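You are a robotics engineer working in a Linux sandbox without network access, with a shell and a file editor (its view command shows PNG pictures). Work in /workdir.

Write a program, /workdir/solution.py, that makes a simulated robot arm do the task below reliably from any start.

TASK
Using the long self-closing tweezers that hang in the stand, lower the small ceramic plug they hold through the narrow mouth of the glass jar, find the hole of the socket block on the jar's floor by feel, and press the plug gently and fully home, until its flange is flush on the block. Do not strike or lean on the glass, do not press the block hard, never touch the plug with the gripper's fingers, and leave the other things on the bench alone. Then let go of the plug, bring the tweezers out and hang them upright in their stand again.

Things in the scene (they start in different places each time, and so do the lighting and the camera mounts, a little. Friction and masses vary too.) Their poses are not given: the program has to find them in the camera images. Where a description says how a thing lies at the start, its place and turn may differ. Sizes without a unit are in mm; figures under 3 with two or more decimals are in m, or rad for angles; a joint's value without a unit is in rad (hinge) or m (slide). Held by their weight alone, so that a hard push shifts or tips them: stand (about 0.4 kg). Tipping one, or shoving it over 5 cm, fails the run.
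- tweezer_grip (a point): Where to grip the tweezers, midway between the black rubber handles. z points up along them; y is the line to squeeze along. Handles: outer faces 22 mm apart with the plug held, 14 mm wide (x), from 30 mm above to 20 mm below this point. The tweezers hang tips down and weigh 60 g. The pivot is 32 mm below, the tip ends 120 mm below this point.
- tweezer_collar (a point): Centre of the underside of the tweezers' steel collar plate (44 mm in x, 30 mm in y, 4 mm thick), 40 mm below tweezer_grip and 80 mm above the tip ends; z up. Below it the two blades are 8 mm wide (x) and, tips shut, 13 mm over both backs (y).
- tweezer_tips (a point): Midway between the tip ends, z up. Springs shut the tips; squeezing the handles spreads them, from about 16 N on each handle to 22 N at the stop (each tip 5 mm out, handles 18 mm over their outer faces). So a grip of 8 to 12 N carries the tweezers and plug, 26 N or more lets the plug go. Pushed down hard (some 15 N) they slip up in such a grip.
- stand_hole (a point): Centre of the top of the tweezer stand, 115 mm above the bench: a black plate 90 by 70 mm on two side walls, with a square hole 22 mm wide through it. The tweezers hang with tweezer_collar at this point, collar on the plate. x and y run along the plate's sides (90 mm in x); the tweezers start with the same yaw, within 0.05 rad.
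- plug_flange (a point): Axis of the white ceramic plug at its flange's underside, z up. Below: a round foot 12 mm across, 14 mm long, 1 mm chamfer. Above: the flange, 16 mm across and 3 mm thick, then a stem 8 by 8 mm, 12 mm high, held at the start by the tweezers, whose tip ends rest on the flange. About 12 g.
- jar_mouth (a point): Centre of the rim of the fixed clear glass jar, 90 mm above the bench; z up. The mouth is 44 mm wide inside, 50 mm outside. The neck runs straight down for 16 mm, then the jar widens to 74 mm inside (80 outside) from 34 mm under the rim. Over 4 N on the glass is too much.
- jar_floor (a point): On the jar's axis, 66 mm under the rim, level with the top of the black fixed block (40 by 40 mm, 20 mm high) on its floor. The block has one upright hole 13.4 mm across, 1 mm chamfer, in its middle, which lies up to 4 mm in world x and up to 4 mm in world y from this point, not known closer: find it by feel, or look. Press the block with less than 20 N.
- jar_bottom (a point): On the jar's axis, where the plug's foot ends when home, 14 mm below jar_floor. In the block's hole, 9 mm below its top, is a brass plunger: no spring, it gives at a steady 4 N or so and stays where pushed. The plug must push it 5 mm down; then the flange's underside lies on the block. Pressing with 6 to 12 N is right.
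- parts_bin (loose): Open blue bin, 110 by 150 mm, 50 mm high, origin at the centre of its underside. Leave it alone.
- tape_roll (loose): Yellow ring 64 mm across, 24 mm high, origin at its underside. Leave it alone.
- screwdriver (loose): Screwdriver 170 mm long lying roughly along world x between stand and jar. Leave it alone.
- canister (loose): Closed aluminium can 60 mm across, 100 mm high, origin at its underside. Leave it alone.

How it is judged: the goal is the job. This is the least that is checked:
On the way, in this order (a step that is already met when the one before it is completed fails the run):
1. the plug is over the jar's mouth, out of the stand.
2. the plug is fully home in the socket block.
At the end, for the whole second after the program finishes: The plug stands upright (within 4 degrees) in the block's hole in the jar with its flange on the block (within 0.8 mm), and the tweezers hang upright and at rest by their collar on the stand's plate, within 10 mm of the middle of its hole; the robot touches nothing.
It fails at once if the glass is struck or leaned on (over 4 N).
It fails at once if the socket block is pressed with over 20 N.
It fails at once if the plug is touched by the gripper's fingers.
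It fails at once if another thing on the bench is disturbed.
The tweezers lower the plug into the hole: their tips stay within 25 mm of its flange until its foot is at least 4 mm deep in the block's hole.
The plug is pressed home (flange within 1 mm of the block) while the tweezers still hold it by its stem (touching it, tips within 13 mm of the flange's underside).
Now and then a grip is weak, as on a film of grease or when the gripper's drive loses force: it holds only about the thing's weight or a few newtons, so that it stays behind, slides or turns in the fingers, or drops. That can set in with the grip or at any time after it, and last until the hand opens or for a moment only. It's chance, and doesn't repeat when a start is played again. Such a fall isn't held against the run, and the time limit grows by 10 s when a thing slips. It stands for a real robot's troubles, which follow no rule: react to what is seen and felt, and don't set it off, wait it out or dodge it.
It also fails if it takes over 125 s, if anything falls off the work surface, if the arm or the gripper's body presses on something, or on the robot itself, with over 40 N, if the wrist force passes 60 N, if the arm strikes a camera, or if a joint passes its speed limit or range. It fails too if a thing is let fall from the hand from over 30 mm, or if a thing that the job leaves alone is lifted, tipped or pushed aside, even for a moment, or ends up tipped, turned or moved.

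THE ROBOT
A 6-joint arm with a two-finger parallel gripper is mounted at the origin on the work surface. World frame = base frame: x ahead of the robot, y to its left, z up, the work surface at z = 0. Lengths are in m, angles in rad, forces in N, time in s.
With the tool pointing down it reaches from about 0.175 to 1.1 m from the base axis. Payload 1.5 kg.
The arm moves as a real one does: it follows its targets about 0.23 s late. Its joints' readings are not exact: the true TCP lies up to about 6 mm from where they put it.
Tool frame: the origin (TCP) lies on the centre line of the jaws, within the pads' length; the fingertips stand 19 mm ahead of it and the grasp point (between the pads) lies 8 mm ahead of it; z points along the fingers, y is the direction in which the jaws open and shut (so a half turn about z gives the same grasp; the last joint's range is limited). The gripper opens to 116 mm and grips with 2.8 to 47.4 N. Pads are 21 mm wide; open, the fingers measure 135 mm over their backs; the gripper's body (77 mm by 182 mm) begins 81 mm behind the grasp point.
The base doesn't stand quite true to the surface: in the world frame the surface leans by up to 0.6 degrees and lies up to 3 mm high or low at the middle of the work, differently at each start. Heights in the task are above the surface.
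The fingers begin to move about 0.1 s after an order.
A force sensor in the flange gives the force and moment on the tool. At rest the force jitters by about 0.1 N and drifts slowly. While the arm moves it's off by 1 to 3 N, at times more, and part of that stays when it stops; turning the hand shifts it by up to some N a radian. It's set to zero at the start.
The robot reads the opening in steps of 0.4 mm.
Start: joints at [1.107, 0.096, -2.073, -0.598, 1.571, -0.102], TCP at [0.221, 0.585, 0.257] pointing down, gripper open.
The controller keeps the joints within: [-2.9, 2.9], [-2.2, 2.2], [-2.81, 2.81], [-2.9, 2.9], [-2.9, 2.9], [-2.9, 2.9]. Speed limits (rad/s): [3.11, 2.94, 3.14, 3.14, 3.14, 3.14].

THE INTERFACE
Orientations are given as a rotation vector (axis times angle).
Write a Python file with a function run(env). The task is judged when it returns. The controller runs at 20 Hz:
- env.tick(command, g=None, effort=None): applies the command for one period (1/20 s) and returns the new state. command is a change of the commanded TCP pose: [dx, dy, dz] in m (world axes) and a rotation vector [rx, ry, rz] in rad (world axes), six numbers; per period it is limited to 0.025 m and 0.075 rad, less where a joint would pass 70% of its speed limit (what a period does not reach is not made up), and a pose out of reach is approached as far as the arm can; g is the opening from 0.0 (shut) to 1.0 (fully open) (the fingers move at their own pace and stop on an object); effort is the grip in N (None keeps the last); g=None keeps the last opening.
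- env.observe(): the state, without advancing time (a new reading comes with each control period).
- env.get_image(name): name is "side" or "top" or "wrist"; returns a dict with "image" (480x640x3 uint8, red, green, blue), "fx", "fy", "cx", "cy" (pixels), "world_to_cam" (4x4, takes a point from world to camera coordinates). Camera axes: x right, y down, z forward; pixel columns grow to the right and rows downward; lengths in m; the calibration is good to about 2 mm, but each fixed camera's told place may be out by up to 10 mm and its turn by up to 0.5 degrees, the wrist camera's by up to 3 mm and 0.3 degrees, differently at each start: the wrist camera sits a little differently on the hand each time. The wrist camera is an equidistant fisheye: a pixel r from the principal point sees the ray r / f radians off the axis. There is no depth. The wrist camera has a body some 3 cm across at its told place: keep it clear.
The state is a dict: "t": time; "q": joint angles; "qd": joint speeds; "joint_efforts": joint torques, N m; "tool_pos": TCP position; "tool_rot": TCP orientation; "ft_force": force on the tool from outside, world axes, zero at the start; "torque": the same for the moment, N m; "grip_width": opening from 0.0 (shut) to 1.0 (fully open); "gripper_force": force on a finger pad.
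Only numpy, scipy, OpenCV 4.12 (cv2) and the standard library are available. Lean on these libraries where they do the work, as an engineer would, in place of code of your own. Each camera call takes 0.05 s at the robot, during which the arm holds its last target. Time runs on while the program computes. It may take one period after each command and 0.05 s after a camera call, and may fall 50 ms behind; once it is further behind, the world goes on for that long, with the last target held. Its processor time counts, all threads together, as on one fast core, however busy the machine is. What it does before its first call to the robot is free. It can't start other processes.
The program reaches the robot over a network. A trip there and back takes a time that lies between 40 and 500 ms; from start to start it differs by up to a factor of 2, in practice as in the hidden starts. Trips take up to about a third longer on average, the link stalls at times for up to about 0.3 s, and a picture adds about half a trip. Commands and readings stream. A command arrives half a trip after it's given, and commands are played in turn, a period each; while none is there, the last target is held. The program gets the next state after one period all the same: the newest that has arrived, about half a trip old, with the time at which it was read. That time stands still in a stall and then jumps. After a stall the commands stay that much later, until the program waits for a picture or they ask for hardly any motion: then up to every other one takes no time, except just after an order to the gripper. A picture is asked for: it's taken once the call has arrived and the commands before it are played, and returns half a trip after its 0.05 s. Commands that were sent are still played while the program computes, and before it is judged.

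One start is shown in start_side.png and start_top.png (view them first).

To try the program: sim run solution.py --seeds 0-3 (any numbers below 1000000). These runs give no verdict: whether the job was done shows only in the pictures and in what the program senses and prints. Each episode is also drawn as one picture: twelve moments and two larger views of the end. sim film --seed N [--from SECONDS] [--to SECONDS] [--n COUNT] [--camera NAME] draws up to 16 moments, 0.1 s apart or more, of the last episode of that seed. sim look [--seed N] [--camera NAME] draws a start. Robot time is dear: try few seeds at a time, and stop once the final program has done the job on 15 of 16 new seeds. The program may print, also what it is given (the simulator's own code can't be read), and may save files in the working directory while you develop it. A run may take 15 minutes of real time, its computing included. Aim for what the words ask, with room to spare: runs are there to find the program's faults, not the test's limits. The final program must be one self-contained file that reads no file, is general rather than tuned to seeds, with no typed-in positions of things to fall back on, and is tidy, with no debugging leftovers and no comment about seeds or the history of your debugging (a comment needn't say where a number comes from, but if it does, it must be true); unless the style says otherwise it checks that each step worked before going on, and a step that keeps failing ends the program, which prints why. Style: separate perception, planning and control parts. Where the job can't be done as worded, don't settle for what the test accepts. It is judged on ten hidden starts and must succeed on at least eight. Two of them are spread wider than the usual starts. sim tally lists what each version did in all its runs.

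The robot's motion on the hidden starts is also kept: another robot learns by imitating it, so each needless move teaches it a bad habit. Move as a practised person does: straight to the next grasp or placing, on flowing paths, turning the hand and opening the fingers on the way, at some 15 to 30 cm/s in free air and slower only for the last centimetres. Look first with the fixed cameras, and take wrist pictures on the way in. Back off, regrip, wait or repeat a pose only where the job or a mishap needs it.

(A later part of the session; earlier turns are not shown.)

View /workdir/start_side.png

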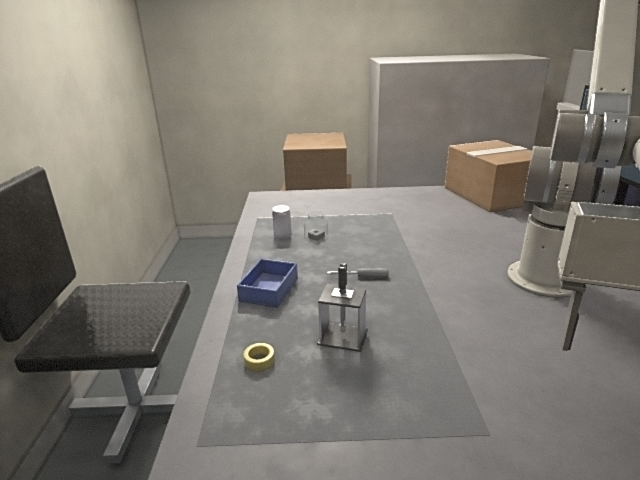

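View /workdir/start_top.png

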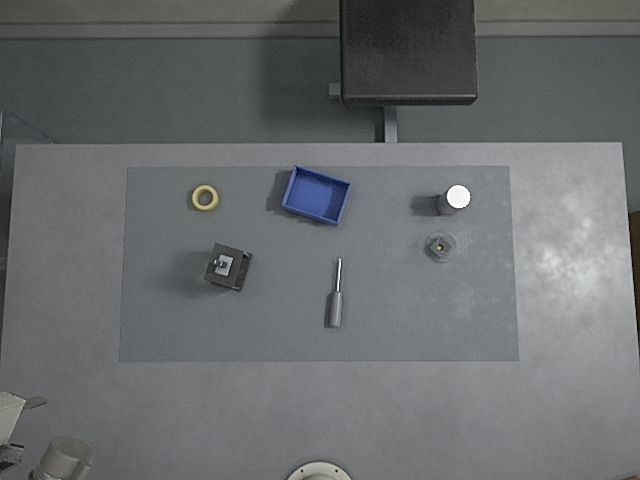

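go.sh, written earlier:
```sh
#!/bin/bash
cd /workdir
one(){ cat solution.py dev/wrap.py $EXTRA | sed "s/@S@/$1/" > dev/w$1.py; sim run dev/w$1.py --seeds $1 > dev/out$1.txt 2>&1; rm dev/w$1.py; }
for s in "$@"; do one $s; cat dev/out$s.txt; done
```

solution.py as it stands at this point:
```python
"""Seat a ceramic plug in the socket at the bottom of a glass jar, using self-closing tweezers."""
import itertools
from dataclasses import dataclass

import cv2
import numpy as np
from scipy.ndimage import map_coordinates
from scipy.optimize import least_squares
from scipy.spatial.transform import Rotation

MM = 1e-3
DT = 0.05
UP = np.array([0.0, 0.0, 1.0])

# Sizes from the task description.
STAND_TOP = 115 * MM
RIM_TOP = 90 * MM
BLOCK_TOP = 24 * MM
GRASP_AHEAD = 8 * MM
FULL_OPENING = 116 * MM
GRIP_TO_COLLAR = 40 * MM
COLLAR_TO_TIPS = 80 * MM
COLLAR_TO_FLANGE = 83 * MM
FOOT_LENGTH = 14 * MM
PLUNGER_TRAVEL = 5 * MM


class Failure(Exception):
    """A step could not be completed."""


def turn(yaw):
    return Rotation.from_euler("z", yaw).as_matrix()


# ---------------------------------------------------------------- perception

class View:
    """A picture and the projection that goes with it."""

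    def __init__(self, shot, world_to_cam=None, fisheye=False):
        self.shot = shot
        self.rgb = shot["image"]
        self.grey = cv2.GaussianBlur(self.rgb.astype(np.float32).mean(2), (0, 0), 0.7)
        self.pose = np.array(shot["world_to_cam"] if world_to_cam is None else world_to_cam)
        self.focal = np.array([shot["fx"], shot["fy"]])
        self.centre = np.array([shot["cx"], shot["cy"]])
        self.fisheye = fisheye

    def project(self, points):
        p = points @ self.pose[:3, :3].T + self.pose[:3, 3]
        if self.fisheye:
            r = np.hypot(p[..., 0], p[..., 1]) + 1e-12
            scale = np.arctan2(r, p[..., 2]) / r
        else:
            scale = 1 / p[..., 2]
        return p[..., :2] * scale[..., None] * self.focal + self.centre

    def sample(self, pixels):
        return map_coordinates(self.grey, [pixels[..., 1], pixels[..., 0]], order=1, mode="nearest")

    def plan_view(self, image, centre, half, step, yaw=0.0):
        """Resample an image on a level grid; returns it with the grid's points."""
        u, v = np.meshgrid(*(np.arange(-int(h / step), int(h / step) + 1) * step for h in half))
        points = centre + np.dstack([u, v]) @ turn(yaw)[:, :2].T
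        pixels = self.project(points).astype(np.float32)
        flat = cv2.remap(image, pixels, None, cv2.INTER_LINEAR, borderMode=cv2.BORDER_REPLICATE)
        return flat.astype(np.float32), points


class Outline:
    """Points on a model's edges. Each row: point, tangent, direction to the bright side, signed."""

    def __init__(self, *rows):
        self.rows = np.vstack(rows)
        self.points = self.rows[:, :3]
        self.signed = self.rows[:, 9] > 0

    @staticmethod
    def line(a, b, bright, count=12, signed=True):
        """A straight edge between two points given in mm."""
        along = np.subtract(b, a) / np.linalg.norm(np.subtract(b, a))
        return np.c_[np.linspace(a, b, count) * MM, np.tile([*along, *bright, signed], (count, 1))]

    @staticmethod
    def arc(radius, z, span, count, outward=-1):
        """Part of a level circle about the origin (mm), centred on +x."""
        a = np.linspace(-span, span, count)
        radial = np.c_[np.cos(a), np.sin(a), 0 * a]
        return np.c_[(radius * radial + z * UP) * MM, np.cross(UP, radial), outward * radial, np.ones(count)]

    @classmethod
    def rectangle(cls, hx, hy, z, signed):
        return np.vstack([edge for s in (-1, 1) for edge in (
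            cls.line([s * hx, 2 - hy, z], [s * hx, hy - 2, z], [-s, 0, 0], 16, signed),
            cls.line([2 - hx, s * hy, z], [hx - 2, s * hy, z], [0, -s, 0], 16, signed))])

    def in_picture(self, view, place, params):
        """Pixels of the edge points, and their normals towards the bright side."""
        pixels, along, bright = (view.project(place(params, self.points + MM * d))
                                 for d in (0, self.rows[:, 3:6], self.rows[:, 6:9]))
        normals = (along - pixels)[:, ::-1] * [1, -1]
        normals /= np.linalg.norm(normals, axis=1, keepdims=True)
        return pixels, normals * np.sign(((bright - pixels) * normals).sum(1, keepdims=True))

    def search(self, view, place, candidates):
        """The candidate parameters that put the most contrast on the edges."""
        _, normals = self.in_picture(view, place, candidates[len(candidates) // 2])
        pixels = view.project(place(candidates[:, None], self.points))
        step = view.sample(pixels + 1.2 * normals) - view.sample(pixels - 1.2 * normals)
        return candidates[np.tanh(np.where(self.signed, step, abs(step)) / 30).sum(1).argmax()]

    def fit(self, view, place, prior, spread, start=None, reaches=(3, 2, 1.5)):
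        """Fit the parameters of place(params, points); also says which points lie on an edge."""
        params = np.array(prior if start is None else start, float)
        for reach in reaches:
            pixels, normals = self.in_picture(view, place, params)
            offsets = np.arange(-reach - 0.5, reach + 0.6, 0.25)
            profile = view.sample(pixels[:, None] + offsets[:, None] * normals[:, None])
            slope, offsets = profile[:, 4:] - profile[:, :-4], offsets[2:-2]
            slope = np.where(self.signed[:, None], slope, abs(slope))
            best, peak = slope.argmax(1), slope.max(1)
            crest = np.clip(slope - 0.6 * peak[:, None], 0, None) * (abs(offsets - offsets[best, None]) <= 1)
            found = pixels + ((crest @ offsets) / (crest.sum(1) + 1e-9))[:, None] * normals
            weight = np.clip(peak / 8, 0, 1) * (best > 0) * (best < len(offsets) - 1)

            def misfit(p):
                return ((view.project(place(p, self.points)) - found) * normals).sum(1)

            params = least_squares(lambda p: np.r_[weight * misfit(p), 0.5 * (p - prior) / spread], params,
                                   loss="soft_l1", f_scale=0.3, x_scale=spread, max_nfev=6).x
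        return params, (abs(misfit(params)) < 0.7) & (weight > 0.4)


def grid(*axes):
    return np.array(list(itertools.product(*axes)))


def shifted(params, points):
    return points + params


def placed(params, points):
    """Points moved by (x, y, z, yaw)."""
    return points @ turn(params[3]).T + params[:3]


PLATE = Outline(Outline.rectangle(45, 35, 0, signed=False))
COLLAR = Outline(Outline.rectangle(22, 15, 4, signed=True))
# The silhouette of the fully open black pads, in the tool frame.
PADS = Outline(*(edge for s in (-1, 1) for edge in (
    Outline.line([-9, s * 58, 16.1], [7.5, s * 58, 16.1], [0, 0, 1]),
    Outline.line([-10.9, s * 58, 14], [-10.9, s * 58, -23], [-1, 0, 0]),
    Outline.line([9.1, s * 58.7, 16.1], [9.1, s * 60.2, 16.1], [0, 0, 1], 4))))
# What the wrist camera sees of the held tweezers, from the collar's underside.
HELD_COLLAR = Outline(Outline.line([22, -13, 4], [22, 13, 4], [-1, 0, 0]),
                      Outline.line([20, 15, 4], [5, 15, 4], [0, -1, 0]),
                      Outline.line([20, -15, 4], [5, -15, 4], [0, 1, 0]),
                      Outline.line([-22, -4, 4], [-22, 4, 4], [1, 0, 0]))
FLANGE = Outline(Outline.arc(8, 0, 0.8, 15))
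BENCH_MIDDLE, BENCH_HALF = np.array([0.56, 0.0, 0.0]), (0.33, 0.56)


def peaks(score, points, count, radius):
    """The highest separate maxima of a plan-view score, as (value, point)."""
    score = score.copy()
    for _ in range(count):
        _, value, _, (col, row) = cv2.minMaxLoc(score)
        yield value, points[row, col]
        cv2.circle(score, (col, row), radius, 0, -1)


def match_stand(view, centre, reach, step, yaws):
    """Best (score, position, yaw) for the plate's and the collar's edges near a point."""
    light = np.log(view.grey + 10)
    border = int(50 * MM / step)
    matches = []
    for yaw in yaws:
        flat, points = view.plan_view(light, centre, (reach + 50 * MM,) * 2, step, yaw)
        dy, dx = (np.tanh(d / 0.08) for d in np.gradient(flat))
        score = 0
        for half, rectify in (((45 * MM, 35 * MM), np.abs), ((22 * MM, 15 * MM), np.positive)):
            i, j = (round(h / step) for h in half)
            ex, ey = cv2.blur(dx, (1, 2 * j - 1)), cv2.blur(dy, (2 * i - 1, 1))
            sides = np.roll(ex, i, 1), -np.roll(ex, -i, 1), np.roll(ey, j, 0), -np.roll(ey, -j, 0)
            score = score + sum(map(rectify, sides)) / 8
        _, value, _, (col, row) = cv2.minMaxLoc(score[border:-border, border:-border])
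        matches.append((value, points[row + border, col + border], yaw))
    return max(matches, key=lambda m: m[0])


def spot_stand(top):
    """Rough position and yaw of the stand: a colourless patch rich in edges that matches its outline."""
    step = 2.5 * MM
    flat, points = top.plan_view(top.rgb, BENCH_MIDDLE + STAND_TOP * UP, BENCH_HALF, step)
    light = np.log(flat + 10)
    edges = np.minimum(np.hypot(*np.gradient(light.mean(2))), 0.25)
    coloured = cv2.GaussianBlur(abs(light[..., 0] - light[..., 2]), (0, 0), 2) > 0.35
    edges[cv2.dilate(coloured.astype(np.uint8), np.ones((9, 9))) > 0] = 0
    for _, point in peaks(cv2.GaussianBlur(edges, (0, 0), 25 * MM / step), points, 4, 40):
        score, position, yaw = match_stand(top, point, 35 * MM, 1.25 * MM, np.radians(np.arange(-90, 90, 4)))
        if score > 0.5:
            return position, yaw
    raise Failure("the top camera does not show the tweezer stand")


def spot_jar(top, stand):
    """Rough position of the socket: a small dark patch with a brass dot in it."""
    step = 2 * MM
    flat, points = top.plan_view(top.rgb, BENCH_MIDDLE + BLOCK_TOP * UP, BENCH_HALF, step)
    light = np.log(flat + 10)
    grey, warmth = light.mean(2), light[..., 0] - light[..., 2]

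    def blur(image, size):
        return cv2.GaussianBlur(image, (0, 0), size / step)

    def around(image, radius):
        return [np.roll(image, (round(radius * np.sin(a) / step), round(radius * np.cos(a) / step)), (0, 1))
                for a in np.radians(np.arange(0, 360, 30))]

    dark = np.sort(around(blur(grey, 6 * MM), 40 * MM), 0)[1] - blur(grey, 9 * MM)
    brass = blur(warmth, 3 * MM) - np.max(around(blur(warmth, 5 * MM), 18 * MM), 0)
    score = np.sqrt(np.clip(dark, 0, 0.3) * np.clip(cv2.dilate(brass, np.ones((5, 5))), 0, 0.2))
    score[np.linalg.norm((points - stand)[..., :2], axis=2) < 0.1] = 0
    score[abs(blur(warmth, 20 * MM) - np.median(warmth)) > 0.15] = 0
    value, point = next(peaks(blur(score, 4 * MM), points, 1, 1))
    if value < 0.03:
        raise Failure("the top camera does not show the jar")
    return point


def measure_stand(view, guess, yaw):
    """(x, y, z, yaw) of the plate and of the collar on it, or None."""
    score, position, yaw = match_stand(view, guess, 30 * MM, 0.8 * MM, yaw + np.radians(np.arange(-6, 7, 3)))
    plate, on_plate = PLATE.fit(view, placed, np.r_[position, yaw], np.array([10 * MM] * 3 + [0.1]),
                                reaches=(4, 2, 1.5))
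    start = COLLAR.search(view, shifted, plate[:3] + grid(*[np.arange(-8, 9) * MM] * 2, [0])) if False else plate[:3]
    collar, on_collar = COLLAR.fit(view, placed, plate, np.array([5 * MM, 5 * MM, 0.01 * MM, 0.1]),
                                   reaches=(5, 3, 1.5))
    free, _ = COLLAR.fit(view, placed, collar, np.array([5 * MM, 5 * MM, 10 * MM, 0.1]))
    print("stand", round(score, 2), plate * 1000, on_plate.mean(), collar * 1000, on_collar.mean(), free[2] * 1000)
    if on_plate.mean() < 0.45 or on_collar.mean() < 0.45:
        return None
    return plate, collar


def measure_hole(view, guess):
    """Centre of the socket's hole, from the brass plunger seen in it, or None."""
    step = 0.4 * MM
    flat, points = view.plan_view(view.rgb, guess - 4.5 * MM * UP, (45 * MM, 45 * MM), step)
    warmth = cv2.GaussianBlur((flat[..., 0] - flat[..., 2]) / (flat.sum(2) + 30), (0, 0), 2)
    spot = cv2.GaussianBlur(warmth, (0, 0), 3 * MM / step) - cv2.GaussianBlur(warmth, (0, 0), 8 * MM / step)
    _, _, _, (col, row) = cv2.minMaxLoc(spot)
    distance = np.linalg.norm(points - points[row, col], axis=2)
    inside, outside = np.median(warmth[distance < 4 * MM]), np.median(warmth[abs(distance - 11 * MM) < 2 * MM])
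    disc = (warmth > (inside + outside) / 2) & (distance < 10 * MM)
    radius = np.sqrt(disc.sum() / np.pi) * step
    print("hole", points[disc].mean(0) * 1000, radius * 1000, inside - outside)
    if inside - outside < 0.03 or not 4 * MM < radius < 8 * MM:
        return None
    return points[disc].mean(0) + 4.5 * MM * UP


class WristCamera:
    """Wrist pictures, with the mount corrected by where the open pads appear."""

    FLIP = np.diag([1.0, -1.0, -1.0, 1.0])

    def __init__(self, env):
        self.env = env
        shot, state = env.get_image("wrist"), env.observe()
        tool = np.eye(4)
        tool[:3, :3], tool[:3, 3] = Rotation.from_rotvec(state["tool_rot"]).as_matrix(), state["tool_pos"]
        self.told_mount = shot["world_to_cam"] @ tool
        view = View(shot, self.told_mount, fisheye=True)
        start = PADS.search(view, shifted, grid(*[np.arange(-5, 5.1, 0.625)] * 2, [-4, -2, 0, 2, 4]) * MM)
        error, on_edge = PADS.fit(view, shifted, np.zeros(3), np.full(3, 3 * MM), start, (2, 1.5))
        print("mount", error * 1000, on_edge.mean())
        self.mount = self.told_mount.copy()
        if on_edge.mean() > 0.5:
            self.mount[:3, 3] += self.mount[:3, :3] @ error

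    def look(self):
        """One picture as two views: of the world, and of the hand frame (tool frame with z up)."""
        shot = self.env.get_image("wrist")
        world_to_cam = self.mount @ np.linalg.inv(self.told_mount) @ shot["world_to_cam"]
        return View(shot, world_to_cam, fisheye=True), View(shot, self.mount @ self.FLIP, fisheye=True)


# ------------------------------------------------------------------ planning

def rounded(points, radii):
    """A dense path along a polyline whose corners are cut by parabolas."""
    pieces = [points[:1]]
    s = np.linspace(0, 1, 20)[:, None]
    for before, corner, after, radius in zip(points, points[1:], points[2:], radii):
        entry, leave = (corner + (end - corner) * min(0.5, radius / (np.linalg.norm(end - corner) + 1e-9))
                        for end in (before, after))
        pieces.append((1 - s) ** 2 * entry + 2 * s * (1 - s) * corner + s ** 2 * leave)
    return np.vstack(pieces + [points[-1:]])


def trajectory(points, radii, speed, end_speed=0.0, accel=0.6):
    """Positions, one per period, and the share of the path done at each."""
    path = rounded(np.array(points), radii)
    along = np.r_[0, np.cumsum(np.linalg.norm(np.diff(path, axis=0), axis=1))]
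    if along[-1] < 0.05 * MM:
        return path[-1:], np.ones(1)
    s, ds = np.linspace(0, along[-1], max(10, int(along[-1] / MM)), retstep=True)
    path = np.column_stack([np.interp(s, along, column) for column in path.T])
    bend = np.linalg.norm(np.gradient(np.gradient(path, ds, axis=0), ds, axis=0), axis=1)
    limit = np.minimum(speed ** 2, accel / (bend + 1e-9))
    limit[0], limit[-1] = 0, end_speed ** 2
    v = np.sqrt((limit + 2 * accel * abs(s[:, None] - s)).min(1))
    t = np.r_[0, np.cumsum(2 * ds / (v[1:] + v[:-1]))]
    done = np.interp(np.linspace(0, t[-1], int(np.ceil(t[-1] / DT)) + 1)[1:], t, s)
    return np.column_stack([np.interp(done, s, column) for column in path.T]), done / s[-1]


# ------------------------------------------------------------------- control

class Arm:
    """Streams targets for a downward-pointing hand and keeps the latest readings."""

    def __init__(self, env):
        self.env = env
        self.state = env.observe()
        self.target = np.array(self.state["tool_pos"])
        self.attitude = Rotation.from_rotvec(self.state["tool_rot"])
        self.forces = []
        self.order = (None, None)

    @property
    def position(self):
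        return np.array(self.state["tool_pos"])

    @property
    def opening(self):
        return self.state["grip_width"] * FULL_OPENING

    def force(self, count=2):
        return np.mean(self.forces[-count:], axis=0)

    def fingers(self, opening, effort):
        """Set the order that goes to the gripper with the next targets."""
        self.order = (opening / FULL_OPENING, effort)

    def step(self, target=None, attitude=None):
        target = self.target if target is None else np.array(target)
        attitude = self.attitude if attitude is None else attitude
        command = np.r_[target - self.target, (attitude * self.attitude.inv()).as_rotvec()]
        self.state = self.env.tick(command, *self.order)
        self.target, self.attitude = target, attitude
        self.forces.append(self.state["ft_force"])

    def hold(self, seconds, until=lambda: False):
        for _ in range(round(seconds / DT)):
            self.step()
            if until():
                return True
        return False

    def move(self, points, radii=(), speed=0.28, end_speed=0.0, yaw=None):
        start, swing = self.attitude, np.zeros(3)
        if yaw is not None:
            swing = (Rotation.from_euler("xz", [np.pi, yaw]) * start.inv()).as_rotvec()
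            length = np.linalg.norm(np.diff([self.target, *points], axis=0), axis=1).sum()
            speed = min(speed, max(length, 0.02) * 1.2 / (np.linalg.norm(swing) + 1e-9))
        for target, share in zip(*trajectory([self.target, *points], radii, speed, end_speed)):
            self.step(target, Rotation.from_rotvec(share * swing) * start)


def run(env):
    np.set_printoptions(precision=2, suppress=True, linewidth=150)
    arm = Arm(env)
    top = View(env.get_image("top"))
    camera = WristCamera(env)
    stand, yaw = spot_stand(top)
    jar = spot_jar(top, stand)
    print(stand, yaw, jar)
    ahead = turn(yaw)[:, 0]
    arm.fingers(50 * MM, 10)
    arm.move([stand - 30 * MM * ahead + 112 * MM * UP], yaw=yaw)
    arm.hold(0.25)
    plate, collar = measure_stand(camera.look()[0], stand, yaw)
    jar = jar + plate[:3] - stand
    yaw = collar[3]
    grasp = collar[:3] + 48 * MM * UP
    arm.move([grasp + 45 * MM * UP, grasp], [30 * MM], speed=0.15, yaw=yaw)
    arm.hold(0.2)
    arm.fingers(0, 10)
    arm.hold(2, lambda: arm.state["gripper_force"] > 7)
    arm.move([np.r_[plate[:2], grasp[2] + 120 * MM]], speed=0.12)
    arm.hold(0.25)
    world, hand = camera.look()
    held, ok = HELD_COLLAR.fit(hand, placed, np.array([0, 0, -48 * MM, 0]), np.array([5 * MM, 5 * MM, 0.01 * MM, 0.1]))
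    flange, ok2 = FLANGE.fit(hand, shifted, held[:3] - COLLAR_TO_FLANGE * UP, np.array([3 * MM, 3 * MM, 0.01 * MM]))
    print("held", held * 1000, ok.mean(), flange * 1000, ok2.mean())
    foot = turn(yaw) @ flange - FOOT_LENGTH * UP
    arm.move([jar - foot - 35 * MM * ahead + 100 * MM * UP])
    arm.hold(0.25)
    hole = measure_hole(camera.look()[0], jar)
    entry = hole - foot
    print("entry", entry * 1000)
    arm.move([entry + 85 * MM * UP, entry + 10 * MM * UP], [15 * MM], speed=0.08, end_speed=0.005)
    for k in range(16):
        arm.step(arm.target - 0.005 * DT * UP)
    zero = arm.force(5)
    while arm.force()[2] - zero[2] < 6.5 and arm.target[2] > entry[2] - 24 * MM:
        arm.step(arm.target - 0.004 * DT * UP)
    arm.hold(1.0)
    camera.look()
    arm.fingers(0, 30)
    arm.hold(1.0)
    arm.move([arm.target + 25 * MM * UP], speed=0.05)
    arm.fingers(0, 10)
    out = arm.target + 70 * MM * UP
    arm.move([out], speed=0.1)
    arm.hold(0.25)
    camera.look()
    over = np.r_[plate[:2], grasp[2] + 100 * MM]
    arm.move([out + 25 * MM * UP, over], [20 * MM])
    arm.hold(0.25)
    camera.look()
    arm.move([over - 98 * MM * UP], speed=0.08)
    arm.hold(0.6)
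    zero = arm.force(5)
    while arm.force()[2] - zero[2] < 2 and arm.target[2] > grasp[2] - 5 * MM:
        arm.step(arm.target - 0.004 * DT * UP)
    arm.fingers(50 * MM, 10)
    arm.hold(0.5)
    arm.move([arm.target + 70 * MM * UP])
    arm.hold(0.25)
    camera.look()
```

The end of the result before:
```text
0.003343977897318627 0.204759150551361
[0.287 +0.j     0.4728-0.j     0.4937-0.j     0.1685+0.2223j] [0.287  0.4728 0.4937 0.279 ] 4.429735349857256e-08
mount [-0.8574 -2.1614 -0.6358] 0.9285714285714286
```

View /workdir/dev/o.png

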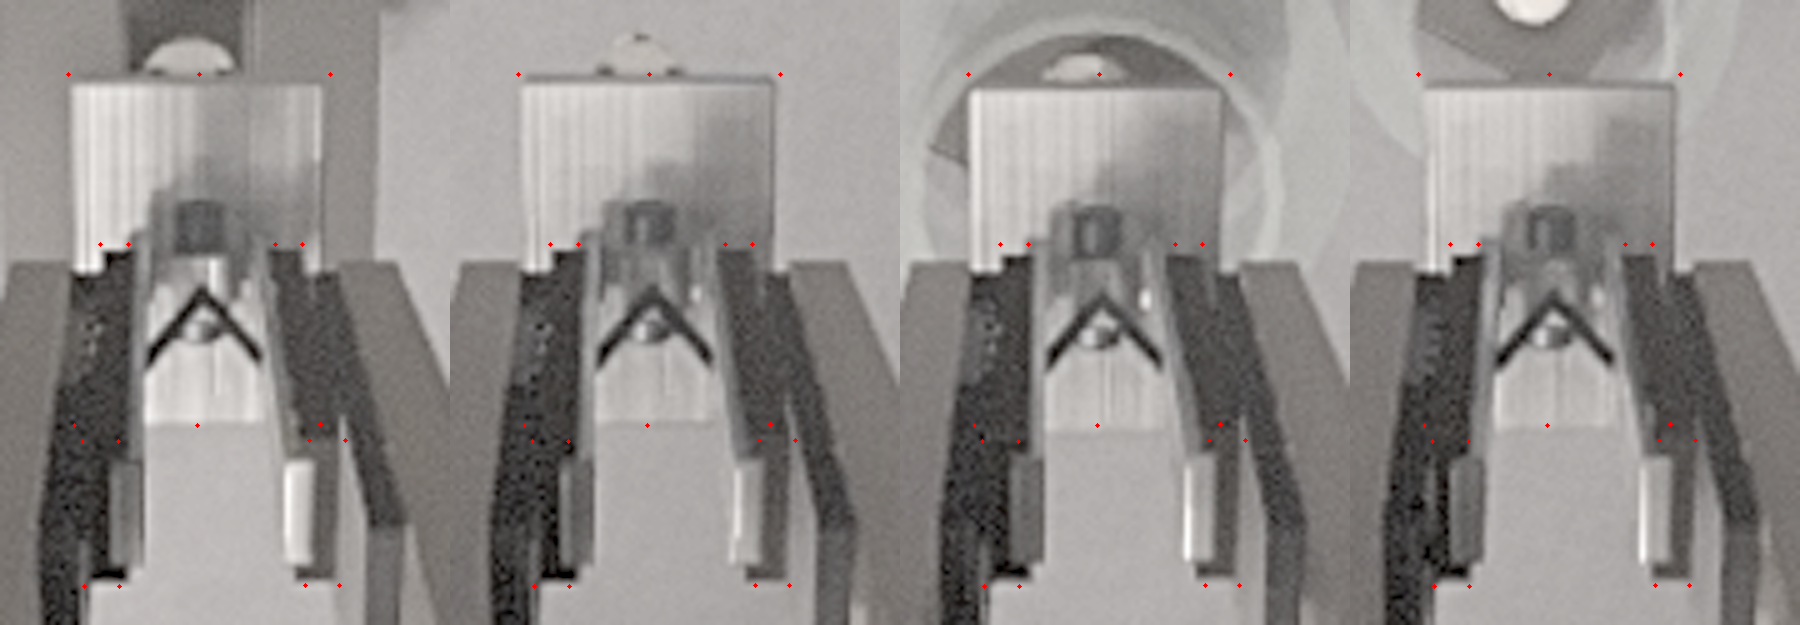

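```bash
cd /workdir; python3 - <<'E'
s=open('solution.py').read()

s=s.replace('''COLLAR = Outline(Outline.rectangle(22, 15, 4, signed=True))''','''# The collar's bright top face looks a little smaller than the collar.
COLLAR = Outline(Outline.rectangle(21.7, 14.7, 4, signed=True))''')
a=s.index("# What the wrist camera sees");b=s.index("FLANGE = Outline")
s=s[:a]+'''# What the wrist camera sees of gripped tweezers, about their grip point: collar and handle ends.
TWEEZERS = Outline(Outline.line([21.7, -13, -36], [21.7, 13, -36], [-1, 0, 0]),
                   Outline.line([-21.7, -4, -36], [-21.7, 4, -36], [1, 0, 0], 6, signed=False),
                   *(edge for s in (-1, 1) for edge in (
                       Outline.line([20, s * 14.7, -36], [6, s * 14.7, -36], [0, -s, 0], 8),
                       Outline.line([7, s * 8.5, -20], [7, s * 10.3, -20], [1, 0, 0], 4),
                       Outline.line([-7, s * 8.3, 30], [-7, s * 10.2, 30], [-1, 0, 0], 5))))
'''+s[b:]
s=s.replace('''PLATE = Outline(''','''def gripped(params, points):
    """Points of the tweezers in the hand frame: grip point at (x, y, z), swung about y by a pitch."""
    cos, sin = np.cos(params[..., 3]), np.sin(params[..., 3])
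    x, y, z = np.moveaxis(points, -1, 0)
    return np.stack([cos * x + sin * z, y + 0 * cos, cos * z - sin * x], -1) + params[..., :3]


PLATE = Outline(''')
a=s.index("def measure_stand");b=s.index("def measure_hole")
s=s[:a]+'''def measure_stand(view, guess, yaw):
    """(x, y, z, yaw) of the plate and of the collar on it, or None."""
    _, position, yaw = match_stand(view, guess, 30 * MM, 0.8 * MM, yaw + np.radians(np.arange(-6, 7, 3)))
    plate, on_plate = PLATE.fit(view, placed, np.r_[position, yaw], np.array([10 * MM] * 3 + [0.1]),
                                reaches=(4, 2, 1.5))
    collar, on_collar = COLLAR.fit(view, placed, plate, np.array([5 * MM, 5 * MM, 0.01 * MM, 0.1]),
                                   reaches=(6, 3, 1.5))
    print("stand", plate * 1000, round(on_plate.mean(), 2), collar * 1000, round(on_collar.mean(), 2))  #DBG
    return (plate, collar) if min(on_plate.mean(), on_collar.mean()) > 0.4 else None


def track_plate(view, plate):
    """The pose of the empty plate, partly hidden by the hand; the old pose if too little shows."""
    pose, on_edge = PLATE.fit(view, placed, plate, np.array([5 * MM, 5 * MM, 0.01 * MM, 0.05]), reaches=(4, 2))
    print("plate", (pose - plate) * 1000, round(on_edge.mean(), 2))  #DBG
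    return pose if on_edge.mean() > 0.4 else plate


def measure_grip(view, last):
    """Parameters of gripped() for the tweezers, or None if they are not between the fingers."""
    slid = grid([last[0]], [last[1]], np.arange(-46, 19) * MM, np.arange(-0.2, 0.205, 0.0125))
    grip, on_edge = TWEEZERS.fit(view, gripped, last, np.array([0.5 * MM, 1 * MM, 20 * MM, 0.1]),
                                 TWEEZERS.search(view, gripped, slid), (2.5, 1.5))
    print("grip", grip * 1000, round(on_edge.mean(), 2))  #DBG
    return grip if on_edge.mean() > 0.45 else None


def measure_plug(view, grip):
    """How far the plug's flange sits off the tweezers' axis, or None if it does not show."""
    expected = gripped(grip, -GRIP_TO_FLANGE * UP)
    start = FLANGE.search(view, shifted, expected + grid(*[np.arange(-3, 3.1, 0.5) * MM] * 2, [0]))
    flange, on_edge = FLANGE.fit(view, shifted, expected, np.array([3 * MM, 3 * MM, 0.01 * MM]), start, (1.5, 1.5))
    print("plug", (flange - expected) * 1000, flange * 1000, round(on_edge.mean(), 2))  #DBG
    return flange - expected if on_edge.mean() > 0.7 else None


'''+s[b:]
s=s.replace('''    print("hole", points[disc].mean(0) * 1000, radius * 1000, inside - outside)''','''    print("hole", points[row, col] * 1000, radius * 1000, inside - outside)  #DBG''')
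s=s.replace('''print("mount", error * 1000, on_edge.mean())''','''print("mount", error * 1000, on_edge.mean())  #DBG''')
a=s.index("GRIP_TO_COLLAR =");b=s.index("class Failure")
s=s[:a]+'''GRIP_TO_COLLAR = 40 * MM
GRIP_TO_TIPS = 120 * MM
GRIP_TO_FLANGE = 123 * MM
FOOT_LENGTH = 14 * MM
PLUNGER_TRAVEL = 5 * MM
HANDLES_CARRIED = 22 * MM
HANDLES_SQUEEZED = 18 * MM

CARRY_GRIP, RELEASE_GRIP = 11.0, 32.0
SEATING_FORCE = 7.5
CLEAR_OPENING = 50 * MM
ATTEMPTS = 4


'''+s[b:]
s=s[:s.index("# ------------------------------------------------------------------- control")]+'''def elbow_twist(state):
    """Motion of the hand (linear, angular) per radian of the elbow alone."""
    base, shoulder = state["q"][:2]
    elbow = turn(base) @ [0.473 * np.sin(shoulder), 0, 0.287 + 0.473 * np.cos(shoulder)]
    axis = -turn(base)[:, 1]
    return np.r_[np.cross(axis, state["tool_pos"] - elbow), axis]


def search_pattern():
    """Offsets at which to feel for the hole: the place seen, then a ring around it."""
    ring = [3.5 * MM * turn(a)[:, 0] for a in np.radians([0, 180, 60, 240, 120, 300])]
    return [np.zeros(3), np.zeros(3)] + ring


# ------------------------------------------------------------------- control

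class Arm:
    """Streams targets for a downward-pointing hand and keeps the latest readings."""

    # The elbow sticks when it reverses, which swerves the hand; a brief lead (rad) frees it.
    ELBOW_LEAD = 0.008 * np.array([1, 1, 1, 1, 0.85, 0.7, 0.55, 0.4, 0.25, 0.1])

    def __init__(self, env):
        self.env = env
        self.state = env.observe()
        self.target = self.position
        self.attitude = Rotation.from_rotvec(self.state["tool_rot"])
        self.sent = self.target, self.attitude
        self.yaw = None
        self.leads = []
        self.pushes = []
        self.order = (None, None)

    @property
    def position(self):
        return np.array(self.state["tool_pos"])

    @property
    def opening(self):
        return self.state["grip_width"] * FULL_OPENING

    def push(self, count=2):
        """Upward force on the hand, averaged over the last readings."""
        return np.mean(self.pushes[-count:])

    def fingers(self, opening, effort=CARRY_GRIP):
        """Set the order that goes to the gripper with the next targets."""
        self.order = (opening / FULL_OPENING, effort)

    def step(self, target=None, attitude=None):
        self.target = self.target if target is None else np.array(target)
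        self.attitude = self.attitude if attitude is None else attitude
        lead = self.leads.pop(0) if self.leads else np.zeros(6)
        position, attitude = self.target + lead[:3], Rotation.from_rotvec(lead[3:]) * self.attitude
        command = np.r_[position - self.sent[0], (attitude * self.sent[1].inv()).as_rotvec()]
        self.state = self.env.tick(command, *self.order)
        self.sent = position, attitude
        self.pushes.append(self.state["ft_force"][2])

    def hold(self, seconds, until=lambda: False):
        for _ in range(round(seconds / DT)):
            self.step()
            if until():
                return True
        return False

    def move(self, points, radii=(), speed=0.28, end_speed=0.0, yaw=None, until=lambda: False):
        """Follow a rounded path, turning on the way; True if until() cut it short."""
        start, swing = self.attitude, np.zeros(3)
        if yaw is not None:
            self.yaw = yaw
            swing = (Rotation.from_euler("xz", [np.pi, yaw]) * start.inv()).as_rotvec()
            length = np.linalg.norm(np.diff([self.target, *points], axis=0), axis=1).sum()
            speed = min(speed, max(length, 0.02) * 1.2 / (np.linalg.norm(swing) + 1e-9))
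        for target, share in zip(*trajectory([self.target, *points], radii, speed, end_speed)):
            self.step(target, Rotation.from_rotvec(share * swing) * start)
            if until():
                return True
        return False

    def rise(self, points, radii=(), speed=0.15, **options):
        """A move that starts straight up after a descent."""
        self.leads = list(self.ELBOW_LEAD[:, None] * elbow_twist(self.state))
        return self.move(points, radii, speed, **options)

    def creep(self, speed):
        """One period downwards, never far enough ahead of the readings to press hard."""
        lowest = min(self.position[2] - 3.5 * MM, self.target[2])
        self.step(np.r_[self.target[:2], max(self.target[2] - speed * DT, lowest)])

    def ease_off(self):
        """Stop pressing: aim at the height where the hand is."""
        self.step(np.r_[self.target[:2], self.position[2]])


class Job:
    """The steps of the task, and what is known of the scene so far."""

    def __init__(self, env):
        self.arm = Arm(env)
        top = View(env.get_image("top"))
        self.camera = WristCamera(env)
        position, yaw = spot_stand(top)
        self.plate = np.r_[position, yaw]
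        self.stand_to_jar = spot_jar(top, position) - position
        self.hole = None
        self.grip = None
        self.plug_offset = np.zeros(3)

    def do(self):
        self.take_tweezers()
        self.find_hole()
        self.seat_plug()
        self.leave_plug()
        self.hang_tweezers()
        self.check_hung()

    def look(self):
        """A wrist picture as the lagging arm comes in."""
        self.arm.hold(0.25)
        return self.camera.look()

    def reach(self, length, yaw=None):
        """World vector from the hand to the point this far down the tweezers."""
        return turn(self.arm.yaw if yaw is None else yaw) @ (gripped(self.grip, -length * UP) + self.plug_offset)

    def empty_handed(self):
        return self.arm.opening < HANDLES_SQUEEZED - 4 * MM

    def close_on_handles(self):
        arm = self.arm
        arm.fingers(0)
        return arm.hold(1.5, lambda: abs(arm.opening - HANDLES_CARRIED) < 2 * MM
                        and arm.state["gripper_force"] > 0.7 * CARRY_GRIP)

    def update_grip(self, hand_view):
        """Re-measure the tweezers in the hand; returns how far they have slid up."""
        grip = None if self.empty_handed() else measure_grip(hand_view, self.grip)
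        if self.empty_handed():
            raise Failure("the tweezers have dropped out of the hand")
        if grip is None:
            return 0.0
        slide, self.grip = grip[2] - self.grip[2], grip
        return slide

    def take_tweezers(self):
        arm = self.arm
        for _ in range(ATTEMPTS):
            arm.fingers(CLEAR_OPENING)
            viewpoint = placed(self.plate, np.array([-30, 0, 112]) * MM)
            arm.move([viewpoint], yaw=self.plate[3])
            seen = measure_stand(self.look()[0], self.plate[:3], self.plate[3])
            if seen is None:
                continue
            self.plate, collar = seen
            grasp = collar[:3] + (GRIP_TO_COLLAR + GRASP_AHEAD) * UP
            arm.move([grasp + 45 * MM * UP, grasp - 1.5 * MM * UP], [30 * MM], speed=0.15, yaw=collar[3])
            arm.hold(0.2)
            arm.step(grasp)
            if self.close_on_handles() and self.draw_tweezers(collar):
                return
            print("The grip on the tweezers did not hold; gripping again.")
            arm.fingers(CLEAR_OPENING)
            arm.hold(1.0, lambda: arm.opening > 35 * MM)
            arm.move([np.r_[arm.target[:2], viewpoint[2]]], speed=0.15)
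        raise Failure("could not take the tweezers from their stand")

    def draw_tweezers(self, collar):
        """Lift the gripped tweezers clear of the stand; if they slip, leave them hanging there."""
        arm = self.arm
        height = collar[2] + GRIP_TO_COLLAR - arm.position[2]
        self.grip, self.plug_offset = np.array([0, 0, height, 0]), np.zeros(3)
        if arm.rise([np.r_[self.plate[:2], arm.position[2] + 120 * MM]], speed=0.13, until=self.empty_handed):
            return False
        hand_view = self.look()[1]
        if self.empty_handed():
            return False
        print("height", height * 1000)  #DBG
        slide = self.update_grip(hand_view)
        if abs(slide) > 4 * MM or arm.state["gripper_force"] < 0.7 * CARRY_GRIP:
            self.lower_into_stand()
            return False
        offset = measure_plug(hand_view, self.grip)
        if offset is not None:
            self.plug_offset = offset
        return True

    def find_hole(self):
        """Carry the plug to just short of the jar's mouth and look into it."""
        arm = self.arm
        guess = self.plate[:3] + self.stand_to_jar
        # With the jaws across the arm's plane, the arm's swerves run along the open tips, not into the stem.
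        yaw = np.arctan2(guess[1], guess[0])
        for back in (35 * MM, 70 * MM, 20 * MM):
            foot = guess - back * turn(yaw)[:, 0] + 105 * MM * UP
            arm.move([foot - self.reach(GRIP_TO_FLANGE + FOOT_LENGTH, yaw)], yaw=yaw, until=self.empty_handed)
            world_view, hand_view = self.look()
            self.update_grip(hand_view)
            measure_plug(hand_view, self.grip)  #DBG
            self.hole = measure_hole(world_view, guess)
            if self.hole is not None:
                return
        raise Failure("the wrist camera does not show the socket's hole")

    def foot_depth(self):
        """How far the plug's foot should be below the top of the block."""
        return self.hole[2] - (self.arm.position + self.reach(GRIP_TO_FLANGE + FOOT_LENGTH))[2]

    def seat_plug(self):
        arm = self.arm
        for offset in search_pattern():
            entry = self.hole + offset - self.reach(GRIP_TO_FLANGE + FOOT_LENGTH)
            arm.hold(0.1)
            free = arm.push()
            height = arm.target[2] - entry[2]
            arm.move([entry + 0.85 * height * UP, entry + 4 * MM * UP], [15 * MM], speed=0.1, end_speed=0.005)
            if self.press_home(free):
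                return
            print("The plug did not go home; feeling for the hole again.")
            arm.ease_off()
            arm.rise([np.r_[arm.target[:2], entry[2] + 35 * MM]], speed=0.06)
            self.update_grip(self.look()[1])
        raise Failure("could not find the hole with the plug")

    def press_home(self, free):
        """Press until the flange is on the block, regripping if the tweezers slide; False if the plug is blocked."""
        arm = self.arm
        for _ in range(ATTEMPTS):
            stopped, stroke = self.press(free)
            print("press", stopped, "stroke %.1f depth %.1f force %.1f" % (stroke * 1000, self.foot_depth() * 1000, arm.push() - free), arm.state["t"])  #DBG
            if stopped and abs(stroke - PLUNGER_TRAVEL) < 1.5 * MM and abs(self.foot_depth() - FOOT_LENGTH) < 5 * MM:
                return True
            self.update_grip(self.camera.look()[1])
            if stopped or self.foot_depth() < 4 * MM:
                return stopped and self.foot_depth() > FOOT_LENGTH - 4.5 * MM
            print("The tweezers slide in the fingers; gripping again.")
            self.regrip()
        raise Failure("the grip is too weak to press the plug home")

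    def press(self, free):
        """Creep down until something firm is met: (whether it was, travel made against a load)."""
        arm = self.arm
        loaded_from = None
        for _ in range(round(15 / DT)):
            load, depth, height = arm.push() - free, self.foot_depth(), arm.position[2]
            if load < 1.5 or depth < -8 * MM:
                loaded_from = None
            elif load > 2.2 and loaded_from is None:
                loaded_from = height
            stroke = 0.0 if loaded_from is None else loaded_from - height
            if load > 5.5 and -8 * MM < depth < 4 * MM:
                arm.ease_off()
                return True, stroke
            if load > SEATING_FORCE and not arm.hold(0.35, lambda: arm.push() - free < SEATING_FORCE - 1):
                return True, stroke
            if depth > FOOT_LENGTH + 7 * MM:
                break
            nearly_home = loaded_from is not None and loaded_from - arm.target[2] > PLUNGER_TRAVEL + 1.5 * MM
            arm.creep(1.2 * MM if nearly_home or load > 6 else 5 * MM)
        arm.ease_off()
        return False, 0.0

    def regrip(self):
        """Open the fingers just off the handles, with the tweezers standing on the plug, and grip afresh."""
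        arm = self.arm
        arm.fingers(HANDLES_CARRIED + 6 * MM)
        arm.hold(0.2)
        before = arm.position[2]
        arm.move([arm.target + (self.grip[2] + GRASP_AHEAD) * UP], speed=0.08)
        arm.hold(0.2)
        self.close_on_handles()
        self.grip[2] -= arm.position[2] - before
        self.update_grip(self.camera.look()[1])

    def leave_plug(self):
        """Spread the tips, draw the tweezers out of the jar and see that the plug has stayed."""
        arm = self.arm
        arm.ease_off()
        for _ in range(ATTEMPTS):
            arm.fingers(0, RELEASE_GRIP)
            if arm.hold(1.2, lambda: arm.opening < HANDLES_SQUEEZED + 0.5 * MM):
                break
            print("The tips do not spread; gripping again.")
            self.regrip()
        else:
            raise Failure("could not spread the tips to let the plug go")
        seated = arm.position[2]

        def relax_when_clear():
            if arm.position[2] > seated + 14 * MM:
                arm.fingers(0)

        self.plug_offset = np.zeros(3)
        arm.rise([arm.target + 105 * MM * UP], speed=0.1, until=relax_when_clear)
        world_view, hand_view = self.look()
        self.update_grip(hand_view)
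        measure_hole(world_view, self.hole)  #DBG

    def hang_tweezers(self):
        arm = self.arm
        yaw = self.plate[3]
        over = self.plate[:3] - self.reach(GRIP_TO_TIPS, yaw)
        path = [np.r_[arm.target[:2], over[2] + 45 * MM], over + 45 * MM * UP, over + 15 * MM * UP]
        arm.move(path, [20 * MM, 40 * MM], yaw=yaw, until=self.empty_handed)
        for _ in range(ATTEMPTS):
            world_view, hand_view = self.look()
            self.update_grip(hand_view)
            self.plate = track_plate(world_view, self.plate)
            if self.lower_into_stand():
                break
            print("The tips missed the stand's hole; trying again.")
            arm.rise([self.plate[:3] - self.reach(GRIP_TO_TIPS) + 25 * MM * UP], speed=0.08)
        else:
            raise Failure("could not get the tips into the stand's hole")
        arm.fingers(CLEAR_OPENING)
        arm.hold(1.0, lambda: arm.opening > HANDLES_CARRIED + 3 * MM)
        arm.rise([arm.target + 65 * MM * UP])

    def lower_into_stand(self):
        """Thread the tips through the plate and set the collar down; False if stopped short."""
        arm = self.arm
        arm.hold(0.1)
        free = arm.push()
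        threaded = self.plate[:3] - self.reach(GRIP_TO_TIPS)
        hung = self.plate[:3] - self.reach(GRIP_TO_COLLAR)
        path = [threaded + 5 * MM * UP] if arm.target[2] > threaded[2] + 8 * MM else []
        arm.move(path + [hung + 3 * MM * UP], [5 * MM], speed=0.1, end_speed=0.005, until=lambda: arm.push() - free > 4)
        for _ in range(round(4 / DT)):
            if arm.push() - free > (1.5 if arm.position[2] < hung[2] + 4 * MM else 4) or arm.position[2] < hung[2] - 4 * MM:
                break
            arm.creep(5 * MM)
        arm.ease_off()
        print("hung %.1f force %.1f" % ((arm.position[2] - hung[2]) * 1000, arm.push() - free))  #DBG
        return arm.position[2] < hung[2] + 30 * MM

    def check_hung(self):
        seen = measure_stand(self.look()[0], self.plate[:3], self.plate[3])
        if seen is None or np.linalg.norm(seen[0][:2] - seen[1][:2]) > 8 * MM:
            raise Failure("the tweezers cannot be seen hanging in the middle of their stand")


def run(env):
    try:
        Job(env).do()
        print("Done: the plug is home and the tweezers hang in their stand.")
    except Failure as reason:
        print(f"Stopped: {reason}.")
'''
open('solution.py','w').write(s)
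E
cat > dev/sum.py <<'E'
import pickle,sys,numpy as np,cv2
import numpy as np
rows=[]
for sd in sys.argv[1:]:
    log,pics=pickle.load(open(f'dev/last_{sd}.pkl','rb'))
    I=[cv2.resize(p['image'][120:370,225:445,::-1],None,fx=1.1,fy=1.1,interpolation=cv2.INTER_CUBIC) for n,p in pics.items() if n not in('top',1)][:8]
    while len(I)<8: I.append(I[0]*0)
    r=np.hstack(I);cv2.putText(r,sd,(5,20),0,.7,(0,0,255),2);rows.append(r)
cv2.imwrite('dev/o.png',np.vstack(rows))
E
dev/go.sh 0 2 3; python3 dev/sum.py 0 2 3
```

View /workdir/dev/o.png

```text
seed 0: ran (32.34 s, 0.26 s of it while the program computed)
  peaks (forces smoothed over 0.04 s; joint_speed as a share of its limit): {'wrist_N': 9.28, 'joint_speed': 0.22}
  printed:
    mount [-1.34  0.67 -0.97] 0.875
    stand [ 522.71 -238.87  119.48 -615.13] 0.92 [ 523.86 -239.04  119.48 -587.57] 0.83
    height -9.081555583872552
    grip [ -1.33  -0.11 -11.49  -3.02] 0.92
    plug [ 0.1   0.78 -0.  ] [  -0.86    0.67 -134.49] 1.0
    grip [ -2.79   0.11 -14.69 -17.14] 0.9
    plug [-2.2   0.73  0.  ] [  -2.88    0.84 -137.67] 1.0
    hole [601.25 246.41  23.98] 7.291809335695798 0.11313947
    press True stroke 5.2 depth 17.5 force 9.6 19.0167
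    grip [ -2.85   0.2  -14.62 -15.83] 0.87
    hole [606.52 236.66  23.98] 5.458370209760677 0.01418254
    grip [ -1.84  -0.04 -12.34  -4.18] 0.94
    plate [ 0.41 -0.18  0.   -1.6 ] 0.73
    hung -3.4 force 1.9
    stand [ 523.34 -239.29  120.64 -615.3 ] 0.98 [ 525.38 -239.65  120.64 -607.98] 0.84
    Done: the plug is home and the tweezers hang in their stand.
seed 0 drawn, picture: /workdir/pics/film_16_0.png
1 run
seed 2: ran (31.32 s, 0.23 s of it while the program computed)
  peaks (forces smoothed over 0.04 s; joint_speed as a share of its limit): {'wrist_N': 10.36, 'joint_speed': 0.21}
  printed:
    mount [-1.73  0.39  0.41] 0.9285714285714286
    stand [ 594.63 -268.44  116.04  -51.19] 0.84 [ 594.8  -268.04  116.04  -58.27] 0.88
    height -9.015815553531676
    grip [-0.94  0.14 -9.93  0.35] 0.9
    plug [0.21 0.11 0.  ] [  -0.78    0.25 -132.93] 1.0
    grip [-0.94  0.17 -9.95 -1.52] 0.67
    plug [-0.13  0.04 -0.  ] [  -0.88    0.21 -132.95] 1.0
    hole [580.46 338.49  20.54] 7.232197487466758 0.11609493
    press True stroke 5.2 depth 11.2 force 9.7 18.5417
    grip [-0.76  0.67 -9.61 -0.62] 0.79
    hole [578.38 325.93  20.54] 5.467692795904103 0.013810709
    grip [-0.78  0.48 -9.63 10.53] 0.88
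    plate [ 0.17  0.13 -0.    2.79] 0.77
    hung -0.8 force 2.9
    stand [ 594.67 -268.18  116.95  -51.97] 0.95 [ 597.11 -268.76  116.95  -47.91] 0.88
    Done: the plug is home and the tweezers hang in their stand.
seed 2 drawn, picture: /workdir/pics/film_17_2.png
1 run
seed 3: ran (54.46 s, 0.36 s of it while the program computed)
  peaks (forces smoothed over 0.04 s; joint_speed as a share of its limit): {'wrist_N': 11.26, 'joint_speed': 0.19}
  printed:
    mount [ 0.67 -0.06 -1.38] 0.8571428571428571
    stand [413.8  299.13 115.04 412.02] 0.8 [413.4  298.75 115.04 412.95] 0.73
    height -9.038675385548366
    grip [ -2.49  -0.21 -12.78 -32.57] 0.71
    plug [-2.04  0.28 -0.  ] [  -0.53    0.06 -135.71] 1.0
    grip [ -4.43  -0.27 -16.2  -32.1 ] 0.88
    plug [-1.55  1.02  0.  ] [  -2.04    0.75 -139.14] 0.93
    hole [ 527.76 -180.31   19.54] 6.505573185123414 0.12373294
    press True stroke 0.5 depth 8.3 force 9.4 15.6
    grip [ -4.48  -0.03 -15.71  -6.2 ] 0.9
    The plug did not go home; feeling for the hole again.
    grip [ -4.52  -0.   -16.09 -17.32] 0.87
    press True stroke 0.2 depth 8.4 force 11.0 22.375
    grip [ -4.59   0.09 -15.57   6.44] 0.92
    The plug did not go home; feeling for the hole again.
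    grip [ -4.83   0.14 -16.33  -5.84] 0.83
    press True stroke 0.3 depth 8.5 force 11.7 29.275
    grip [ -4.53   0.09 -15.2   16.87] 0.98
    The plug did not go home; feeling for the hole again.
    grip [ -4.97   0.05 -16.23   4.15] 0.92
    press False stroke 0.0 depth 21.4 force 4.5 38.3917
    grip [ -4.74   0.16 -15.65   9.21] 0.92
    The tweezers slide in the fingers; gripping again.
    grip [-3.9   0.16 -9.52 12.22] 0.98
    press True stroke 0.0 depth 21.1 force 10.5 41.25
    grip [-3.75  0.2  -9.19 25.87] 1.0
    grip [-3.96  0.16 -9.47 16.27] 0.96
    hole [ 529.96 -188.37   19.54] 6.747669680691951 0.009402655
    grip [-3.54 -0.19 -8.56 18.26] 0.75
    plate [-0.44 -0.11  0.    1.08] 0.72
    hung -4.3 force 0.5
    stand [413.78 299.1  115.03 411.34] 0.98 [416.82 301.06 115.03 414.57] 0.84
    Done: the plug is home and the tweezers hang in their stand.
seed 3 drawn, picture: /workdir/pics/film_18_3.png
1 run
```

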